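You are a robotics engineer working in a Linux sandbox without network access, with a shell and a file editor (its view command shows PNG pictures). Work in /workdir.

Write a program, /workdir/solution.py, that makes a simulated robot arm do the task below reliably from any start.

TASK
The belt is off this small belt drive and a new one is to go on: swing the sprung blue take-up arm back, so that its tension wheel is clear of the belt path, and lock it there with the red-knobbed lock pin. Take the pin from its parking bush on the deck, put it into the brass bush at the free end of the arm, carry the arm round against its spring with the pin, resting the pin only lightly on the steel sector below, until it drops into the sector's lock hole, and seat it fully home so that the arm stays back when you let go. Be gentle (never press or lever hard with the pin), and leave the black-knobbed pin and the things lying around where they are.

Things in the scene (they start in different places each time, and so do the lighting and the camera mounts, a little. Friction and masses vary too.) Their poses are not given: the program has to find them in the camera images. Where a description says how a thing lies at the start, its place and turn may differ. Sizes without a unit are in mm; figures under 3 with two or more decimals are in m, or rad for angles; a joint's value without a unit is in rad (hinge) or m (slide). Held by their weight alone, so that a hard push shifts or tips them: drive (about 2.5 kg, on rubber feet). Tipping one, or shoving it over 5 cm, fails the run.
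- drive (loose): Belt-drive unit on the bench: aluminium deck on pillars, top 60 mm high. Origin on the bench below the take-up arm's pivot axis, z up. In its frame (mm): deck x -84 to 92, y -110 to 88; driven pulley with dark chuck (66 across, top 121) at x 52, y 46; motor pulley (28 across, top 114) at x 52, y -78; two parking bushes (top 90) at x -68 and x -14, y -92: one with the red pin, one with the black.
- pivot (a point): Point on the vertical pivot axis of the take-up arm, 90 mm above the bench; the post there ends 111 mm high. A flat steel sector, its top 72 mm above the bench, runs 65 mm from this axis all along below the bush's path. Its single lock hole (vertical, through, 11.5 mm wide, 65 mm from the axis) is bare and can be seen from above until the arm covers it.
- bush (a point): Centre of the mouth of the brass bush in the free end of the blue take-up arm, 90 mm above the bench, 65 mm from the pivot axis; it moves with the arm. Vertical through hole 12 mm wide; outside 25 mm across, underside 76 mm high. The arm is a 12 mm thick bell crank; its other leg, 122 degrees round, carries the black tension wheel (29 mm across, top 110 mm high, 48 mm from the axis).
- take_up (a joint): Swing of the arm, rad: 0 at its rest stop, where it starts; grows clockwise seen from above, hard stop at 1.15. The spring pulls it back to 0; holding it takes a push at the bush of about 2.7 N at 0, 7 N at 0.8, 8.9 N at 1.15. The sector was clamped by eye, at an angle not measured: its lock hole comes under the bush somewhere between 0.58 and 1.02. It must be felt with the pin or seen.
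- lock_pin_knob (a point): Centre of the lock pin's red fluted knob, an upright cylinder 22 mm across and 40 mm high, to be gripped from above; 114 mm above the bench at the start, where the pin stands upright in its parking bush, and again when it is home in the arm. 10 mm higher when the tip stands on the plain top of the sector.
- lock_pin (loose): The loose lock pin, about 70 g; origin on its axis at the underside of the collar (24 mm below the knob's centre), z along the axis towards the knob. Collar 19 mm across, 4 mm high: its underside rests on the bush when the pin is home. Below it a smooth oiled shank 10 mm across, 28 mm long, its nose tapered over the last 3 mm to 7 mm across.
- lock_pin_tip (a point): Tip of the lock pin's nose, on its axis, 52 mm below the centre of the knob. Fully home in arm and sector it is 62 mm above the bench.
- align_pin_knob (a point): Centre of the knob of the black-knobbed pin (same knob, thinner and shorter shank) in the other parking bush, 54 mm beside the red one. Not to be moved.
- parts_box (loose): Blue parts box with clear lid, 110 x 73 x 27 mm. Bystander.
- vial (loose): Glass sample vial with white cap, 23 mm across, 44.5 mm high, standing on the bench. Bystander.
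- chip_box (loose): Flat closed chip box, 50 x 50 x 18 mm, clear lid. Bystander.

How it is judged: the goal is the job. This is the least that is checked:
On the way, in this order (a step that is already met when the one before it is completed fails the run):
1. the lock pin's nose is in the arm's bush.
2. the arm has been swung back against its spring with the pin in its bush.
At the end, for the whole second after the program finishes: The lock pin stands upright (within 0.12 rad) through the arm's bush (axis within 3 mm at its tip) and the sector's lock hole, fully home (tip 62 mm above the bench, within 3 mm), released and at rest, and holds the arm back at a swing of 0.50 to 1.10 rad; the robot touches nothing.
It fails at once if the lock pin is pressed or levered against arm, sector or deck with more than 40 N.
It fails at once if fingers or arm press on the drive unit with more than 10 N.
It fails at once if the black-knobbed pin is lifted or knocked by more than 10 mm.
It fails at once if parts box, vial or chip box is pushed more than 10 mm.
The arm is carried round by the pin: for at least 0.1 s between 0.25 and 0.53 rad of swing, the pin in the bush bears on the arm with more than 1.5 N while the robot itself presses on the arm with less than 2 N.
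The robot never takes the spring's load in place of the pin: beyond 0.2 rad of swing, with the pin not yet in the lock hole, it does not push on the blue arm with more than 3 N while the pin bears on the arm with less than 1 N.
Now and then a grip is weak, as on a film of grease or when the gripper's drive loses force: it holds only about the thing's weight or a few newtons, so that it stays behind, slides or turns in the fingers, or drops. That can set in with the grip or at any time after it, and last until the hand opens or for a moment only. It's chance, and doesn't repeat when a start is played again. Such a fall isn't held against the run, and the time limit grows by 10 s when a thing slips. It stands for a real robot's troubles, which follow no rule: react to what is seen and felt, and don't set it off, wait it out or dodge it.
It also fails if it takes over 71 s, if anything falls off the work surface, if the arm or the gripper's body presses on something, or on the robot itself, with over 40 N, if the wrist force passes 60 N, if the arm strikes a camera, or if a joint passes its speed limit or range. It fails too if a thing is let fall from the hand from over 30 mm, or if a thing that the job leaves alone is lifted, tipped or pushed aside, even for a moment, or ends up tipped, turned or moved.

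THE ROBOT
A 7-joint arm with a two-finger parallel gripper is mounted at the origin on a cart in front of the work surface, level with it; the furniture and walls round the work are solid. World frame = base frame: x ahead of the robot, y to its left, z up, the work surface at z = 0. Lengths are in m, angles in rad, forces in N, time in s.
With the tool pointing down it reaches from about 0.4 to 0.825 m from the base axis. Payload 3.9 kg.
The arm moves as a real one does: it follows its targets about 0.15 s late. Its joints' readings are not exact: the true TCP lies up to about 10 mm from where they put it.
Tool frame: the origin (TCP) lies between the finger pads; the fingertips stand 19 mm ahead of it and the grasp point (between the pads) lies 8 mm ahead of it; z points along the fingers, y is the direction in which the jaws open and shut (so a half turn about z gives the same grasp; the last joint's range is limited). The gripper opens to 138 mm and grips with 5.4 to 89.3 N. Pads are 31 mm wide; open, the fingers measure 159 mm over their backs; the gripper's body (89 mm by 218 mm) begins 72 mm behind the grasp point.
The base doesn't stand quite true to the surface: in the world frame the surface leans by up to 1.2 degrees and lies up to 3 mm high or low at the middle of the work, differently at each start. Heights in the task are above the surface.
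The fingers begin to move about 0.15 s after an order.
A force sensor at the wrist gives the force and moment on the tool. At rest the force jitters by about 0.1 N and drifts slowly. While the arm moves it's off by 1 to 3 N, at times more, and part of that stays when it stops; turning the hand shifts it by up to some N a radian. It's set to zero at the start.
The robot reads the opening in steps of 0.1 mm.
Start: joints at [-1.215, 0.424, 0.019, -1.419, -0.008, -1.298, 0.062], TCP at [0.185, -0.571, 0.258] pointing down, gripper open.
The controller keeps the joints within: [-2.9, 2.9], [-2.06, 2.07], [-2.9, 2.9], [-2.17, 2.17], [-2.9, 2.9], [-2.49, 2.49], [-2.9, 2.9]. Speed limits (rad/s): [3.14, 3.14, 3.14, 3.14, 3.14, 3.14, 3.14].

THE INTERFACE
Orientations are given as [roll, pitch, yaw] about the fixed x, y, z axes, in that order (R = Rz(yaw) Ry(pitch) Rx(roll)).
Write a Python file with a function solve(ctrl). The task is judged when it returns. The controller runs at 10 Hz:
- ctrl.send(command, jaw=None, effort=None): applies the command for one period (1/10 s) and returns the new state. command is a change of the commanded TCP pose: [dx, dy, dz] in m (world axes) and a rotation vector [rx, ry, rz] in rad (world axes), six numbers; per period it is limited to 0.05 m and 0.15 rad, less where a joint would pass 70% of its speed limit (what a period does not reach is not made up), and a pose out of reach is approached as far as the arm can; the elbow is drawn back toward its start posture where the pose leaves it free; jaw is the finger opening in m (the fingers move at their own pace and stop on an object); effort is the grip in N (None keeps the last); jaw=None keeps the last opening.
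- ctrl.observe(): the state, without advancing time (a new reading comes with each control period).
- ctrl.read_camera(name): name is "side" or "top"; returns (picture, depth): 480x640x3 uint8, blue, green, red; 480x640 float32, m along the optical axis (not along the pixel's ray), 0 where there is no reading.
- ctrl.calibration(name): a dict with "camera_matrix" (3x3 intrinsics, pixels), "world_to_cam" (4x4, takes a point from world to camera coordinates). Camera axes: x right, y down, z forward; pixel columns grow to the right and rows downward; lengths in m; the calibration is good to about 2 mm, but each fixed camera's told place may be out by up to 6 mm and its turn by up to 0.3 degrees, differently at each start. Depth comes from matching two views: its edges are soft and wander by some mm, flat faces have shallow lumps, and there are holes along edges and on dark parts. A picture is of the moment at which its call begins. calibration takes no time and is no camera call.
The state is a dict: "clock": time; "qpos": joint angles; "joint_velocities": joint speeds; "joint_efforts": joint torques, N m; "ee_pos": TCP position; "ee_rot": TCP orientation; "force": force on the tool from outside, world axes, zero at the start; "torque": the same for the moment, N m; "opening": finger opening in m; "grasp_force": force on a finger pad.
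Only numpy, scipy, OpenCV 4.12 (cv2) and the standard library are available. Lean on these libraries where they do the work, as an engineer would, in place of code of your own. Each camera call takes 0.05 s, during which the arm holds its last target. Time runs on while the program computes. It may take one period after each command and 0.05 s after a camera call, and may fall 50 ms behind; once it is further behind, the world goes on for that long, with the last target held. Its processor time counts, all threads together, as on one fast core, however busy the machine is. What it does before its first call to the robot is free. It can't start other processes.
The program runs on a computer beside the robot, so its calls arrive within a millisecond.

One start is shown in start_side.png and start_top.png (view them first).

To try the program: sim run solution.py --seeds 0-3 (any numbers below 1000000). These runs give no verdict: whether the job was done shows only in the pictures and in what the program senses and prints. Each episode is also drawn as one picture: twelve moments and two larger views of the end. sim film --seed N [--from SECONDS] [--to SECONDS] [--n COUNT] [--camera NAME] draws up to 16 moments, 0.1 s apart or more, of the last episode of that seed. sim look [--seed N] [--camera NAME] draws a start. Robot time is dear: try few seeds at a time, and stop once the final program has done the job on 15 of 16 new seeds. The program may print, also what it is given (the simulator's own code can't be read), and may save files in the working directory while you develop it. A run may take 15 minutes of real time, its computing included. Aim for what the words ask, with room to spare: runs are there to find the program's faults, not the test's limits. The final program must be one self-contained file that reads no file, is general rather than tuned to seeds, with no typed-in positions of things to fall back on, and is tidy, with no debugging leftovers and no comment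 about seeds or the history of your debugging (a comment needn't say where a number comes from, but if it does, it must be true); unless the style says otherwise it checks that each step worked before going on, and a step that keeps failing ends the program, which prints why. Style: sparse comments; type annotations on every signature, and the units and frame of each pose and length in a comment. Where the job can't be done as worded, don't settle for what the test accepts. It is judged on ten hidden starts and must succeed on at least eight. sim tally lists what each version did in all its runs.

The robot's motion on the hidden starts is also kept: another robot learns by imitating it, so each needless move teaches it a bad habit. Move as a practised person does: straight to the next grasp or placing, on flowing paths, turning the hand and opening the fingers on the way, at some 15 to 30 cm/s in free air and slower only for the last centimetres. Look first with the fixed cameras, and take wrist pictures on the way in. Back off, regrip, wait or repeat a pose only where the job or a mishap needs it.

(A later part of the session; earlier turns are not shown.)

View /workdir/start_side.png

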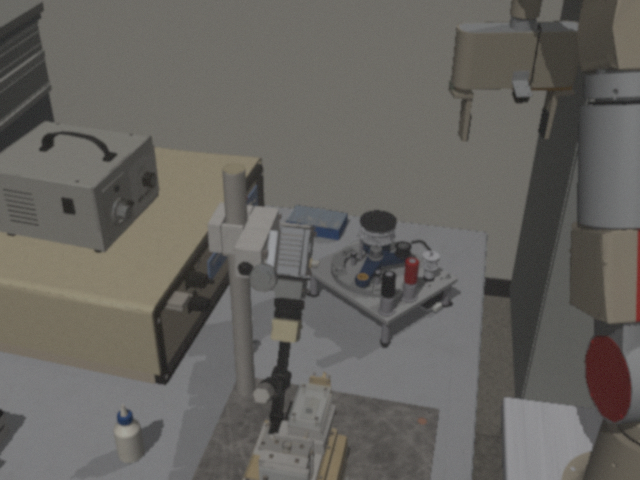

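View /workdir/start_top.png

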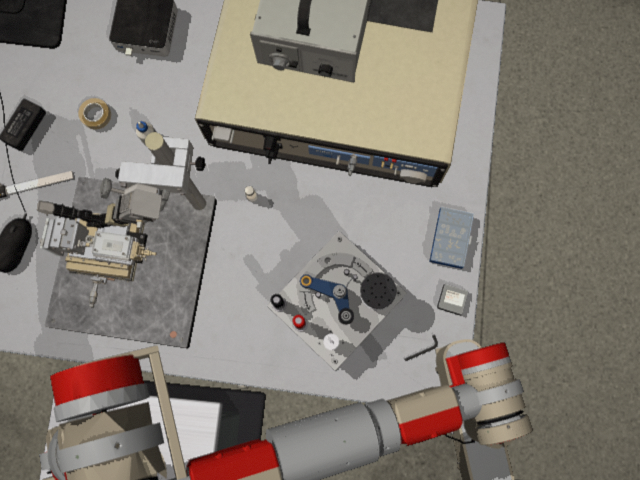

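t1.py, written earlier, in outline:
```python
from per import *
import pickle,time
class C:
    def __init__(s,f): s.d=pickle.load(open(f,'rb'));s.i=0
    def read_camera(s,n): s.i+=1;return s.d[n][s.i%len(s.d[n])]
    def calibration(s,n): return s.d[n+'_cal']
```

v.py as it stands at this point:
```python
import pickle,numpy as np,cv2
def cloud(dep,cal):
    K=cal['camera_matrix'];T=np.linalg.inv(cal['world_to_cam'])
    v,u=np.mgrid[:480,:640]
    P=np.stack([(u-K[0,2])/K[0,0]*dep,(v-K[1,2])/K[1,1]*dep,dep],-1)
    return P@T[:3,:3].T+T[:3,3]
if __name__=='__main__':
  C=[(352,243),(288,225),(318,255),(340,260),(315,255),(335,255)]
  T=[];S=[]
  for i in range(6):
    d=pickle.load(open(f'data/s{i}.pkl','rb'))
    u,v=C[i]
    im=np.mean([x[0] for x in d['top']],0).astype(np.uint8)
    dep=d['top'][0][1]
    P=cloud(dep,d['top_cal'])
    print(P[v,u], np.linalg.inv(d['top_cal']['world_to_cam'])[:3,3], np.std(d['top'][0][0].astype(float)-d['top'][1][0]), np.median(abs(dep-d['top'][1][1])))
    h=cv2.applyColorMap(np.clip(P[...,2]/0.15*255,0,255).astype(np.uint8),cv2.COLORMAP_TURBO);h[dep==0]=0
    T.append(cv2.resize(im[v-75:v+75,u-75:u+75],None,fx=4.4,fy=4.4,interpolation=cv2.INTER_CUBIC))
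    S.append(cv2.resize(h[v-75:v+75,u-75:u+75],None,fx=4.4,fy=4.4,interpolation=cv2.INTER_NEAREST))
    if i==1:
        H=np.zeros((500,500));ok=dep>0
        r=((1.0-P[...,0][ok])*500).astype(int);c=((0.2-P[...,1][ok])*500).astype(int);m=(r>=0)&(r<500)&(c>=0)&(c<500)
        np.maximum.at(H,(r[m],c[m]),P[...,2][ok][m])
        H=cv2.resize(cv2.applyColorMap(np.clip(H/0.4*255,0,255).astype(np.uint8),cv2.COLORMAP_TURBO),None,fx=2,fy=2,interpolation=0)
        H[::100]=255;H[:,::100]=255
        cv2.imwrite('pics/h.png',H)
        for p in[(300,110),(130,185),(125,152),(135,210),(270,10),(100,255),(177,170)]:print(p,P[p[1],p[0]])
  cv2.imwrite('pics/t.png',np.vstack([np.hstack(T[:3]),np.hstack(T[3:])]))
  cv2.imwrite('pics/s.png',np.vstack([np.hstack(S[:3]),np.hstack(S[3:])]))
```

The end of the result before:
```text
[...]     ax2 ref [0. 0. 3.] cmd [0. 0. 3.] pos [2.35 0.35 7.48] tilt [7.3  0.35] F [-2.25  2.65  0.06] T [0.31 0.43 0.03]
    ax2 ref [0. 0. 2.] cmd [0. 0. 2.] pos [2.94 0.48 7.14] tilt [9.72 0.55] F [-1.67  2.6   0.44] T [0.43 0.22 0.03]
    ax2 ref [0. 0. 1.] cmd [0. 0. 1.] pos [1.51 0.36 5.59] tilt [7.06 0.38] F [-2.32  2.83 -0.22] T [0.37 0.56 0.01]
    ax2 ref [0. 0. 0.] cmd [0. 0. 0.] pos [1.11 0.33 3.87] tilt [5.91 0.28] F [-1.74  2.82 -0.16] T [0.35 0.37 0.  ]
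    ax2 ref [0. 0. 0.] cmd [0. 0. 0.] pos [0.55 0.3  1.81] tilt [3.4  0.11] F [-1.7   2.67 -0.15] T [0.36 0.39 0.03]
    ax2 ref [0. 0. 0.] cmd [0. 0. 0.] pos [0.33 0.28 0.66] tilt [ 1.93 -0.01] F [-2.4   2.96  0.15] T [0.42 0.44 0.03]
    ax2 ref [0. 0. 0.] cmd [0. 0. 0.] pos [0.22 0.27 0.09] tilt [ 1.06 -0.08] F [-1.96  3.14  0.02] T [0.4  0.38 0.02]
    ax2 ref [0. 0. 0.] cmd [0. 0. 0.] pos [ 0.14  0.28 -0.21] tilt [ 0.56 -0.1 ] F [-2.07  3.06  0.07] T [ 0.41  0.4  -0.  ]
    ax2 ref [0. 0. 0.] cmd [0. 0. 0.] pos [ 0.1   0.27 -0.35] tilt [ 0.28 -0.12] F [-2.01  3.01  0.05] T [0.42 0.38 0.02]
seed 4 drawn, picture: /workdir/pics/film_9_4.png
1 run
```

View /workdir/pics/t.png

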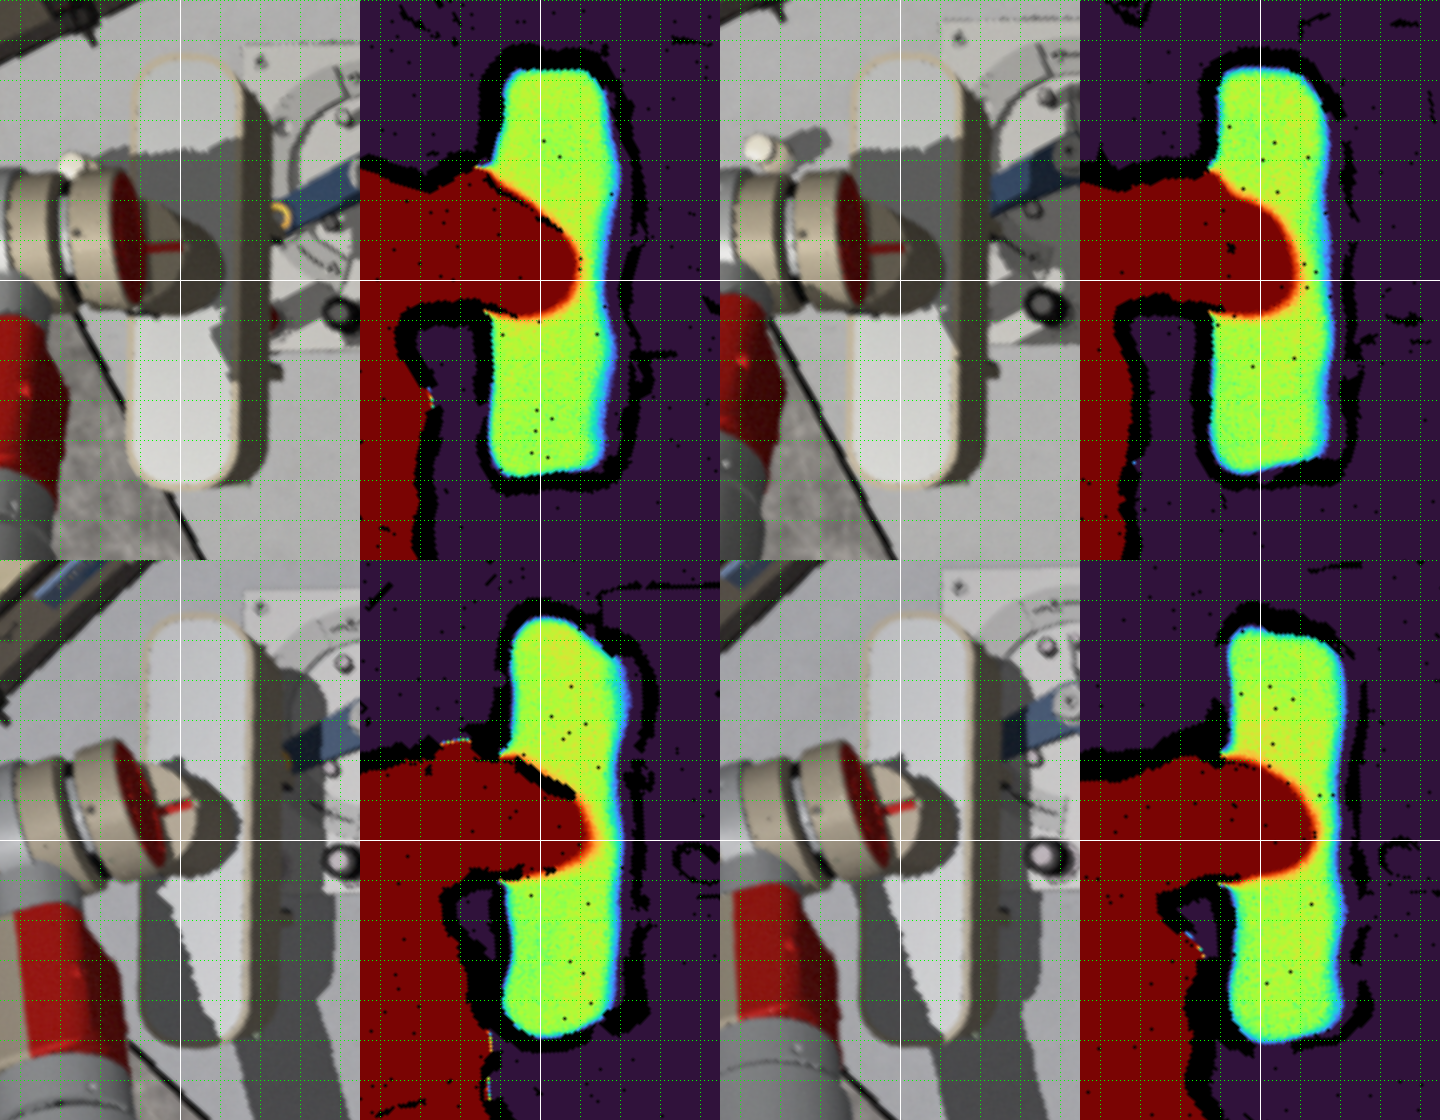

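```bash
cd /workdir; cat > solution.py <<'E'
"""Swing the belt drive's take-up arm back with the red lock pin and lock it there.

Units are m, rad, N and s throughout. "World" is the robot's base frame. The drive frame
has its origin on the bench below the arm's pivot and z along the bench's normal.
"""
from __future__ import annotations

from typing import Any, Callable, NamedTuple

import cv2
import numpy as np
from scipy.interpolate import BSpline
from scipy.optimize import minimize
from scipy.spatial import cKDTree
from scipy.spatial.transform import Rotation

Array = np.ndarray
UP = np.array([0.0, 0.0, 1.0])

# Drive geometry: m, drive frame.
PARKS = np.array([[-0.068, -0.092], [-0.014, -0.092]])
CHUCK = np.array([0.052, 0.046])
ARM_LENGTH = 0.065
Z_HOME, Z_SECTOR, Z_BUSH, Z_CHUCK, Z_KNOB_TOP = 0.062, 0.072, 0.090, 0.121, 0.134
HOLE_SWINGS = (0.58, 1.02)  # rad from the arm's rest stop

START_TARGET = np.array([0.185, -0.571, 0.258])  # m, world: the controller's first TCP target
# Hand geometry: m, tool frame.
TIP = np.array([0.0, 0.0, 0.059])  # tip of the held pin
BODY_TOP = np.array([0.0, 0.0, -0.1835])
BODY_HALF, BODY_CORNER = np.array([0.028, 0.109]), 0.023
BRACKET, BRACKET_HALF = np.array([-0.045, 0.0]), np.array([0.017, 0.020])
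SENSOR_LEVER = 0.25  # wrist sensor to the pin's shank

JAW_OPEN, KNOB_WIDTH = 0.056, 0.022  # m
SOFT_GRIP, FIRM_GRIP = 8.0, 60.0  # N
REST_FORCE, SEAT_FORCE = 2.5, 8.0  # N along the pin


class Failure(Exception):
    """A step cannot be completed."""


def transform(pose: Array, points: Array) -> Array:
    return points @ pose[:3, :3].T + pose[:3, 3]


def turn_2d(angle: float) -> Array:
    return Rotation.from_euler("z", angle).as_matrix()[:2, :2]


def bearing(vector: Array) -> float:
    return float(np.arctan2(vector[1], vector[0]))


def at_height(xy: Array, z: float) -> Array:
    return np.concatenate([xy, np.full(xy.shape[:-1] + (1,), z)], axis=-1)


def grid(half_x: float, half_y: float, step: float) -> Array:
    """Image-shaped xy offsets about zero, m."""
    nx, ny = round(half_x / step), round(half_y / step)
    return step * np.dstack(np.meshgrid(np.arange(-nx, nx + 1), np.arange(-ny, ny + 1)))


def box_distance(xy: Array, half: Array, corner: float = 0.0) -> Array:
    """Signed distance (m) from a centred rectangle with rounded corners."""
    q = abs(xy) - half + corner
    return np.linalg.norm(np.maximum(q, 0), axis=-1) + np.minimum(q.max(-1), 0) - corner


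# ---------------------------------------------------------------- seeing

def blueness(bgr: Array) -> Array:
    return (bgr[..., 0] - bgr[..., 2]) / (bgr.sum(-1) + 20)


def redness(bgr: Array) -> Array:
    return (bgr[..., 2] - bgr[..., :2].max(-1)) / (bgr.sum(-1) + 20)


def brassiness(bgr: Array) -> Array:
    return bgr[..., 1:].min(-1) - bgr[..., 0]


def paleness(bgr: Array) -> Array:
    return bgr[..., 1]


def darkness(bgr: Array) -> Array:
    return -bgr.mean(-1)


class View:
    """A picture with depth. A `frame` argument is a 4x4 pose in the world, m."""

    def __init__(self, ctrl: Any, name: str = "top") -> None:
        image, self.depth = ctrl.read_camera(name)
        self.image = image.astype(np.float32)
        calibration = ctrl.calibration(name)
        self.k = np.asarray(calibration["camera_matrix"])
        self.to_camera = np.asarray(calibration["world_to_cam"])

    def cloud(self, frame: Array) -> tuple[Array, Array]:
        """Points (m, in `frame`) and colours of every second pixel."""
        v, u = 2 * np.array(np.nonzero(self.depth[::2, ::2]))
        points = np.c_[u, v, np.ones(len(u))] @ np.linalg.inv(self.k).T * self.depth[v, u, None]
        return transform(np.linalg.inv(self.to_camera @ frame), points), self.image[v, u]

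    def project(self, frame: Array, points: Array) -> tuple[Array, Array]:
        pixels = (transform(self.to_camera @ frame, points) @ self.k.T).astype(np.float32)
        return pixels[..., :2] / pixels[..., 2:], pixels[..., 2]

    def colours(self, frame: Array, points: Array) -> Array:
        return cv2.remap(self.image, self.project(frame, points)[0], None, cv2.INTER_LINEAR)

    def gaps(self, frame: Array, points: Array) -> Array:
        """How far (m) the seen surface lies behind each point; infinite without a reading."""
        pixels, depth = self.project(frame, points)
        seen = cv2.remap(self.depth, pixels, None, cv2.INTER_NEAREST)
        return np.where(seen > 0, seen - depth, np.inf)


def best_match(patch: Array, template: Array, step: float) -> tuple[Array, float]:
    """Offset (m) of the template from the patch's centre, and the contrast there."""
    score = cv2.matchTemplate(patch.astype(np.float32), template.astype(np.float32), cv2.TM_CCORR)
    _, peak, _, place = cv2.minMaxLoc(score)
    return step * (place - (np.array(score.shape[::-1]) - 1) / 2), peak / (template ** 2).sum()


def find_ring(view: View, frame: Array, guess: Array, shade: Callable[[Array], Array],
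              radii: tuple[float, float, float], reach: float, what: str) -> Array:
    """Centre (xy, m, in `frame`) of a level ring; radii: inner, outer, end of its surround."""
    step = 0.00025
    inner, outer, surround = radii
    r = np.linalg.norm(grid(surround, surround, step), axis=-1)
    ring, window = (r >= inner) & (r < outer), r < surround
    area = guess + at_height(grid(surround + reach, surround + reach, step), 0.0)
    template = (ring - ring[window].mean()) * window
    offset, contrast = best_match(shade(view.colours(frame, area)), template, step)
    if contrast < 15:
        raise Failure(f"cannot make out {what}")
    return guess[:2] + offset


def densest(points: Array, radius: float, what: str) -> Array:
    """The largest cluster of the points."""
    if len(points) < 5:
        raise Failure(f"cannot find {what}")
    return points[max(cKDTree(points).query_ball_point(points, radius), key=len)]


def bench_frame(points: Array, centre: Array) -> Array:
    """A frame lying on the bench at `centre` (xy); all in m, world."""
    near = np.linalg.norm(points[:, :2] - centre, axis=1) < 0.28
    points = points[near & (abs(points[:, 2]) < 0.025)]
    design = at_height(points[:, :2] - centre, 1.0)
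    plane = np.median(points[:, 2]) * UP
    for tolerance in (0.010, 0.007, 0.005, 0.005):
        keep = abs(design @ plane - points[:, 2]) < tolerance
        plane = np.linalg.lstsq(design[keep], points[keep, 2], rcond=None)[0]
    frame = np.eye(4)
    frame[:3, :3] = Rotation.from_rotvec([plane[1], -plane[0], 0]).as_matrix()
    frame[:3, 3] = *centre, plane[2]
    return frame


class Drive(NamedTuple):
    frame: Array  # 4x4 pose in the world, m
    park: Array  # xy of the red pin's parking bush, m, drive frame
    rest: float  # bearing of the arm's bush at rest, rad, drive frame
    hole: float  # swing at which the lock hole was seen, rad

    def on_arc(self, swing: float, z: float, radius: float = ARM_LENGTH) -> Array:
        """Point above the bush's path, m, drive frame."""
        return np.array([radius * np.cos(self.rest - swing), radius * np.sin(self.rest - swing), z])

    def swing(self, point: Array) -> float:
        return -bearing(turn_2d(-self.rest) @ point[:2])


def find_hole(view: View, frame: Array, rest: float) -> float:
    """Swing (rad) of the round blemish on the otherwise plain sector."""
    step, radius = 0.00025, 0.006
    middle = np.mean(HOLE_SWINGS)
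    strip = grid(ARM_LENGTH * (HOLE_SWINGS[1] - middle + 0.04) + radius, radius + 0.001, step)
    angle, r = rest - middle - strip[..., 0] / ARM_LENGTH, ARM_LENGTH + strip[..., 1]
    points = at_height(np.dstack([r * np.cos(angle), r * np.sin(angle)]), Z_SECTOR)
    grey = np.log1p(view.colours(frame, points).mean(-1))
    odd = np.minimum(abs(grey - np.median(grey)), 0.12)
    disc = np.linalg.norm(grid(radius, radius, step), axis=-1) < radius
    return float(middle + best_match(odd, 1.0 * disc, step)[0][0] / ARM_LENGTH)


def find_drive(view: View) -> Drive:
    points, colours = view.cloud(np.eye(4))
    raised = (points[:, 2] > 0.06) & (points[:, 2] < 0.16)
    parts, colours = points[raised], colours[raised]
    arm = densest(parts[(blueness(colours) > 0.1) & (parts[:, 2] < 0.11)], 0.04, "the blue arm")
    bench = bench_frame(points, arm.mean(0)[:2])

    # Positions from here on: m, bench frame.
    parts = transform(np.linalg.inv(bench), parts)
    near = np.linalg.norm(parts[:, :2], axis=1) < 0.13
    dark = near & (abs(parts[:, 2] - Z_CHUCK) < 0.01) & (colours.max(1) < 115)
    chuck = densest(parts[dark, :2], 0.035, "the chuck").mean(0)
    chuck = find_ring(view, bench, at_height(chuck, Z_CHUCK), darkness,
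                      (0, 0.033, 0.037), 0.015, "the chuck")
    cap = (0, 0.0055, 0.009)
    red = densest(parts[near & (redness(colours) > 0.25), :2], 0.02, "the red knob").mean(0)
    red = find_ring(view, bench, at_height(red, Z_KNOB_TOP), paleness, cap, 0.007, "the red knob")
    slot = int(np.argmin(abs(np.linalg.norm(PARKS - CHUCK, axis=1) - np.linalg.norm(red - chuck))))
    turn = turn_2d(bearing(red - chuck) - bearing(PARKS[slot] - CHUCK))
    pose = np.eye(4)
    pose[:2, :2], pose[:2, 3] = turn, red - turn @ PARKS[slot]
    frame = bench @ pose

    # Positions from here on: m, drive frame.
    angles = np.linspace(0.5 * np.pi, 1.5 * np.pi, 200)
    circle = at_height(ARM_LENGTH * np.c_[np.cos(angles), np.sin(angles)], Z_BUSH)
    legs = circle * np.array([[[s, s, 1]] for s in np.linspace(0.4, 0.8, 8)])
    blue = blueness(view.colours(frame, legs)).mean(0)
    bush = find_ring(view, frame, np.median(circle[blue > 0.6 * blue.max()], axis=0), brassiness,
                     (0.006, 0.009, 0.012), 0.008, "the brass bush")
    if abs(np.linalg.norm(bush) - ARM_LENGTH) > 0.004:
        raise Failure("the parts seen do not fit the drive's dimensions")
    return Drive(frame, PARKS[slot], bearing(bush), find_hole(view, frame, bearing(bush)))


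def choose_yaw(view: View, drive: Drive) -> float:
    """Hand yaw (rad, drive frame) clear of the furniture; at 0 the spring pushes square on a pad."""
    points, _ = view.cloud(drive.frame)
    tall = points[(points[:, 2] > 0.17) & (points[:, 2] < 0.40), :2]
    tall = tall[np.linalg.norm(tall, axis=1) < 0.3]
    if len(tall) < 5:
        return 0.0
    stations = np.array([drive.park, drive.on_arc(0, 0)[:2], drive.on_arc(drive.hole, 0)[:2]])

    def merit(yaw: float) -> float:
        local = (tall - stations[:, None]) @ turn_2d(yaw)
        room = np.minimum(box_distance(local, BODY_HALF, BODY_CORNER),
                          box_distance(local - BRACKET, BRACKET_HALF)).min(0)
        return min(np.partition(room, 3)[3], 0.025) - 0.005 * abs(yaw)

    return float(max(np.linspace(-0.8, 0.8, 17), key=merit))


def find_hand_error(view: View, tool: Array) -> Array:
    """Seen minus reported position (m, world) of the gripper's body; `tool` is the reported pose."""
    step, reach = 0.002, 0.03
    half = BODY_HALF + 0.012
    gaps = view.gaps(tool, BODY_TOP + at_height(grid(*(half + reach), step), 0.0))
    evidence = 1.0 * (abs(gaps) < 0.02) - (gaps > 0.02)
    shape = -np.sign(box_distance(grid(*half, step), BODY_HALF, BODY_CORNER))
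    rough, quality = best_match(evidence, shape, step)
    if quality < 0.3:
        raise Failure("cannot see the gripper from above")
    points, _ = view.cloud(tool)
    points = points[abs(points[:, 2] - BODY_TOP[2]) < 0.02]
    z = np.median(points[box_distance(points[:, :2] - rough, BODY_HALF) < -0.012, 2])

    # The body's grey lid has a beige rim, which is sharper than the depth edge.
    step, rim = 0.0005, 0.003
    warmth = -blueness(view.colours(tool, at_height(rough + grid(*half, step), z)))
    matches = []
    for yaw in (-0.02, 0.0, 0.02):
        edge = box_distance(grid(*(BODY_HALF + rim), step) @ turn_2d(yaw), BODY_HALF, BODY_CORNER) + rim
        matches.append(best_match(warmth, np.sign(edge) * (abs(edge) < rim), step))
    fine = max(matches, key=lambda match: match[1])[0]
    return tool[:3, :3] @ (at_height(rough + fine, z) - BODY_TOP)


# ---------------------------------------------------------------- moving

class Hand:
    """The gripper, steered by the point where a held pin has its tip (m, drive frame)."""

    def __init__(self, ctrl: Any, frame: Array) -> None:
        self.ctrl, self.state = ctrl, ctrl.observe()
        self.frame = frame.copy()  # the drive frame as the joint readings would place it
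        self.sent_tcp = START_TARGET  # m, world
        self.attitude = Rotation.from_euler("xyz", [np.pi, 0, self.state["ee_rot"][2]])  # world
        self.bias = np.zeros(3)

    @property
    def tool(self) -> Array:
        """Reported tool pose: 4x4, m, world."""
        pose = np.eye(4)
        pose[:3, :3] = Rotation.from_euler("xyz", self.state["ee_rot"]).as_matrix()
        pose[:3, 3] = self.state["ee_pos"]
        return pose

    @property
    def tip(self) -> Array:
        return transform(np.linalg.inv(self.frame) @ self.tool, TIP)

    @property
    def target(self) -> Array:
        return transform(np.linalg.inv(self.frame), self.sent_tcp + self.attitude.apply(TIP))

    @property
    def force(self) -> Array:
        """Force on the pin (N, drive frame); sideways from the moment, which drifts less."""
        force, moment = np.array([self.state["force"], self.state["torque"]]) @ self.frame[:3, :3]
        return np.array([-moment[1] / SENSOR_LEVER, moment[0] / SENSOR_LEVER, force[2]]) - self.bias

    @property
    def holding(self) -> bool:
        return self.state["opening"] > KNOB_WIDTH - 0.004

    def tare(self) -> None:
        self.bias = self.bias + self.force

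    def register(self, tip: Array) -> None:
        """Shift the coordinates so that the present tip position reads `tip`."""
        self.frame[:3, 3] += self.frame[:3, :3] @ (self.tip - tip)

    def step(self, target: Array, attitude: Rotation | None = None,
             jaw: float | None = None, effort: float | None = None) -> None:
        attitude = self.attitude if attitude is None else attitude
        tcp = transform(self.frame, target) - attitude.apply(TIP)
        command = np.r_[tcp - self.sent_tcp, (attitude * self.attitude.inv()).as_rotvec()]
        self.state = self.ctrl.send(command, jaw=jaw, effort=effort)
        self.sent_tcp, self.attitude = tcp, attitude


def ease(count: int) -> Array:
    u = np.arange(1, count + 1) / count
    return u * u * (3 - 2 * u)


def path(corners: list[Array], speed: float) -> Array:
    """One point per period along a rounded polyline (m), at mean `speed` (m/s)."""
    degree = min(2, len(corners) - 1)
    knots = np.r_[[0] * degree, np.linspace(0, 1, len(corners) - degree + 1), [1] * degree]
    curve, u = BSpline(knots, np.array(corners), degree), np.linspace(0, 1, 200)
    length = np.r_[0, np.cumsum(np.linalg.norm(np.diff(curve(u), axis=0), axis=1))]
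    count = max(3, int(np.ceil(10 * length[-1] / speed)))
    return curve(np.interp(ease(count) * length[-1], length, u))


# ---------------------------------------------------------------- the job

def reach_pin(hand: Hand, drive: Drive, pin: Array, attitude: Rotation) -> None:
    start, turn = hand.attitude, (attitude * hand.attitude.inv()).as_rotvec()
    points = path([hand.target, pin + 0.11 * UP, pin + 0.05 * UP, pin], 0.18)
    high = int(np.sum(np.linalg.norm(points - pin, axis=1) > 0.04))
    for point, share in zip(points[:high], np.r_[ease(high - 2), 1, 1]):
        hand.step(point, Rotation.from_rotvec(share * turn) * start, JAW_OPEN, SOFT_GRIP)
    error = find_hand_error(View(hand.ctrl), hand.tool) @ drive.frame[:3, :3]
    hand.register(hand.tip + error)
    for share in np.linspace(0, 1, 7)[1:]:
        hand.step(pin + (1 - share) ** 2 * (points[high - 1] + error - pin))
    for _ in range(8):
        if np.linalg.norm(hand.tip - pin) < 0.003:
            break
        hand.step(pin)


def grip_pin(hand: Hand, pin: Array) -> None:
    hand.step(hand.target, jaw=0.0, effort=SOFT_GRIP)
    hand.tare()
    for count in range(20):
        give = at_height(hand.tip[:2] - hand.target[:2] + 0.0005 * hand.force[:2], 0.0)
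        closed = hand.state["grasp_force"] > 1
        hand.step(hand.target + give * closed, effort=FIRM_GRIP if closed else None)
        if hand.state["grasp_force"] > 0.8 * FIRM_GRIP and np.linalg.norm(hand.force[:2]) < 1.5:
            break
    hand.register(pin)


def carry_to_bush(hand: Hand, drive: Drive) -> None:
    here, mouth = hand.tip[:2], drive.on_arc(0.0, Z_BUSH + 0.003)
    top = Z_BUSH + 0.022
    corners = [hand.target, at_height(here, top - 0.012), at_height(here, top),
               at_height(mouth[:2], top), mouth + 0.008 * UP, mouth]
    for point in path(corners, 0.085):
        hand.step(point)
    for count in range(15):
        hand.step(mouth)
        if count and np.linalg.norm((hand.tip - mouth)[:2]) < 0.0008:
            break


def insert(hand: Hand, drive: Drive) -> None:
    hand.tare()
    for _ in range(40):
        force = hand.force
        if force[2] > REST_FORCE:
            break
        pace = np.clip(0.3 * (hand.target[2] - Z_SECTOR), 0.0006, 0.002)
        hand.step(hand.target + at_height(0.0002 * force[:2], -pace))


def swing_arm(hand: Hand, drive: Drive) -> None:
    level = hand.tip[2]
    swing, radius, z = drive.swing(hand.target), np.linalg.norm(hand.target[:2]), level
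    for count in range(100):
        tip, force = hand.tip, hand.force
        if tip[2] < level - 0.002 or swing > drive.hole + 0.12:
            break
        swing += min(0.012 * (count + 1), np.clip(0.3 * (drive.hole - 0.03 - swing), 0.01, 0.05))
        radius += 0.0002 * force[:2] @ tip[:2] / ARM_LENGTH
        z += np.clip(0.0001 * (force[2] - REST_FORCE), -0.001, 0.001)
        hand.step(drive.on_arc(swing, z, radius))


def seat(hand: Hand) -> None:
    for _ in range(30):
        if hand.force[2] > SEAT_FORCE or hand.tip[2] < Z_HOME - 0.004:
            break
        hand.step(hand.target - 0.001 * UP)
    for _ in range(8):
        hand.step(hand.target + at_height(0.0002 * hand.force[:2], 0.0001 * (hand.force[2] - 5)))


def solve(ctrl: Any) -> None:
    view = View(ctrl)
    drive = find_drive(view)
    yaw = choose_yaw(view, drive)
    hand = Hand(ctrl, drive.frame)
    attitude = Rotation.from_matrix(drive.frame[:3, :3]) * Rotation.from_euler("xyz", [np.pi, 0, yaw])
    pin = at_height(drive.park, Z_HOME)
    reach_pin(hand, drive, pin, attitude)
    grip_pin(hand, pin)
    carry_to_bush(hand, drive)
    insert(hand, drive)
    if hand.tip[2] > 0.08:
        return
    swing_arm(hand, drive)
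    seat(hand)
    for _ in range(3):
        hand.step(hand.target, jaw=JAW_OPEN)
    for point in path([hand.target, hand.target + 0.06 * UP], 0.1):
        hand.step(point)
E
cat > harness.txt <<'E'

import time as _t, pickle as _p, os as _os
np.set_printoptions(precision=1,suppress=True,linewidth=200,floatmode='fixed')
_L=[];_ph=[''];_G={'shots':[]}
def _wrap(n):
    f=globals().get(n)
    if f is None: return
    def g(*a,**k):
        _ph.append(n);t=_t.process_time();i0=len(_G.setdefault('F',[]));r='-'
        try:
            r=f(*a,**k);return r
        except Exception as e:
            r=repr(e);raise
        finally:
            _ph.pop();dt=_t.process_time()-t
            if n=='find_drive' and not isinstance(r,str):
                _G['d']=r;print('drive',r.frame[:3,3]*1e3,'yaw %.0f park %.0f rest %.1f hole %.3f cpu %.3f'%(np.degrees(bearing(r.frame[:,0])),r.park[0]*1e3,np.degrees(r.rest)%360,r.hole,dt))
            elif n=='find_hand_error' and not isinstance(r,str): print(' handerr',r@_G['d'].frame[:3,:3]*1e3,'cpu %.3f'%dt)
            elif a and isinstance(a[0],Hand):
                h=a[0];F=np.array(_G['F'][i0:] or [[0,0,0]])
                print(' %-14s t %.1f tip'%(n,h.state['clock']),h.tip*1e3,'sw %.3f r %.1f'%(_G['d'].swing(h.tip),1e3*np.linalg.norm(h.tip[:2])),'Fxy %.1f Fz %.1f..%.1f op %.1f'%(np.linalg.norm(F[:,:2],axis=1).max(),F[:,2].min(),F[:,2].max(),h.state['opening']*1e3),'' if r is None else r)
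                if LOOK and n in('grip_pin','carry_to_bush'): find_hand_error(View(h.ctrl),h.tool)
            else: print(' ',n,r,'cpu %.3f'%dt)
    globals()[n]=g
for _n in 'find_drive choose_yaw find_hand_error reach_pin grip_pin carry_to_bush insert swing_arm seat unload release regrip swing_back find_pin look_for_pin stand_pin_up'.split(): _wrap(_n)
_st=Hand.step
def _step(s,*a,**k):
    _st(s,*a,**k);d=_G['d'];_G['F'].append(s.force)
    _L.append('%-8s %.1f cmd %s tip %s sw %.3f r %.1f F %s op %.1f g %.1f'%(_ph[-1][:8],s.state['clock'],s.target*1e3,s.tip*1e3,d.swing(s.tip),1e3*np.linalg.norm(s.tip[:2]),s.force,s.state['opening']*1e3,s.state['grasp_force']))
Hand.step=_step
class _C:
    def __init__(s,c): s.c=c
    def __getattr__(s,n): return getattr(s.c,n)
    def read_camera(s,n):
        st=s.c.observe();r=s.c.read_camera(n);_G['shots'].append((n,st,r));return r
    def send(s,c,jaw=None,effort=None):
        if 'FAULT' in globals(): jaw,effort=FAULT(jaw,effort)
        return s.c.send(c,jaw=jaw,effort=effort)
_solve=solve
def solve(ctrl):
    c=_C(ctrl)
    try: _solve(c)
    finally:
        c.read_camera('side');c.read_camera('top')
        n='%04d'%(abs(ctrl.calibration('top')['world_to_cam'][0,3])*1e7%1e4)
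        open('data/log_%s.txt'%n,'w').write('\n'.join(_L)+'\n');print('log',n)
        _p.dump({'shots':_G['shots'],'top_cal':ctrl.calibration('top'),'side_cal':ctrl.calibration('side'),'d':tuple(_G.get('d',()))},open('data/run_%s.pkl'%n,'wb'))
E
cat > go.sh <<'E'
#!/bin/bash
{ cat solution.py; echo "LOOK=${LOOK:-0}"; cat harness.txt; [ -n "$2" ] && cat $2; } > dev.py
sim run dev.py --seeds $1 | grep -v -e printed: -e drawn, | sed 's/(forces smoothed.*limit)//'
E
chmod +x go.sh
cat > t2.py <<'E'
from solution import *
import solution as S,pickle,time
from t1 import C
for i in range(6):
    c=C(f'data/s{i}.pkl');t=time.time();v=S.View(c);d=find_drive(v);print(d.park,np.degrees(d.rest)%360,d.hole,choose_yaw(v,d),time.time()-t)
for f in('119','137'):
    c=C(f'data/e1_{f}.pkl')
    for s,top,_ in c.d['shots'][1:]:
        c.d['top']=[top];c.d['s']=s;h=Hand(c,np.eye(4));t=time.time();print(find_hand_error(S.View(c),h.tool)@h.tool[:3,:3]*1e3,time.time()-t)
E
python3 t2.py
```

```text
[-0.01 -0.09] 205.2587946182557 0.676923076923077 -0.09999999999999998 0.1279618740081787
[-0.01 -0.09] 205.41774397725592 0.9038461538461539 0.0 0.08315134048461914
[-0.07 -0.09] 205.01904888765054 0.9384615384615385 0.0 0.0573267936706543
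[-0.07 -0.09] 205.20539332959135 0.8307692307692308 0.0 0.05464458465576172
[-0.07 -0.09] 205.34011558287142 0.7346153846153847 0.0 0.06894302368164062
[-0.07 -0.09] 205.5081860634425 1.0038461538461538 0.0 0.054401397705078125
[ 2.5  -4.   -0.58] 0.041368722915649414
[ 2.5  -4.   -1.03] 0.03717470169067383
[ 2.5  -4.   -0.64] 0.03558683395385742
[ 8.5  -5.   -1.92] 0.03889942169189453
[ 8.5  -5.5  -2.22] 0.042160987854003906
[ 8.5  -5.   -2.47] 0.03774404525756836
```

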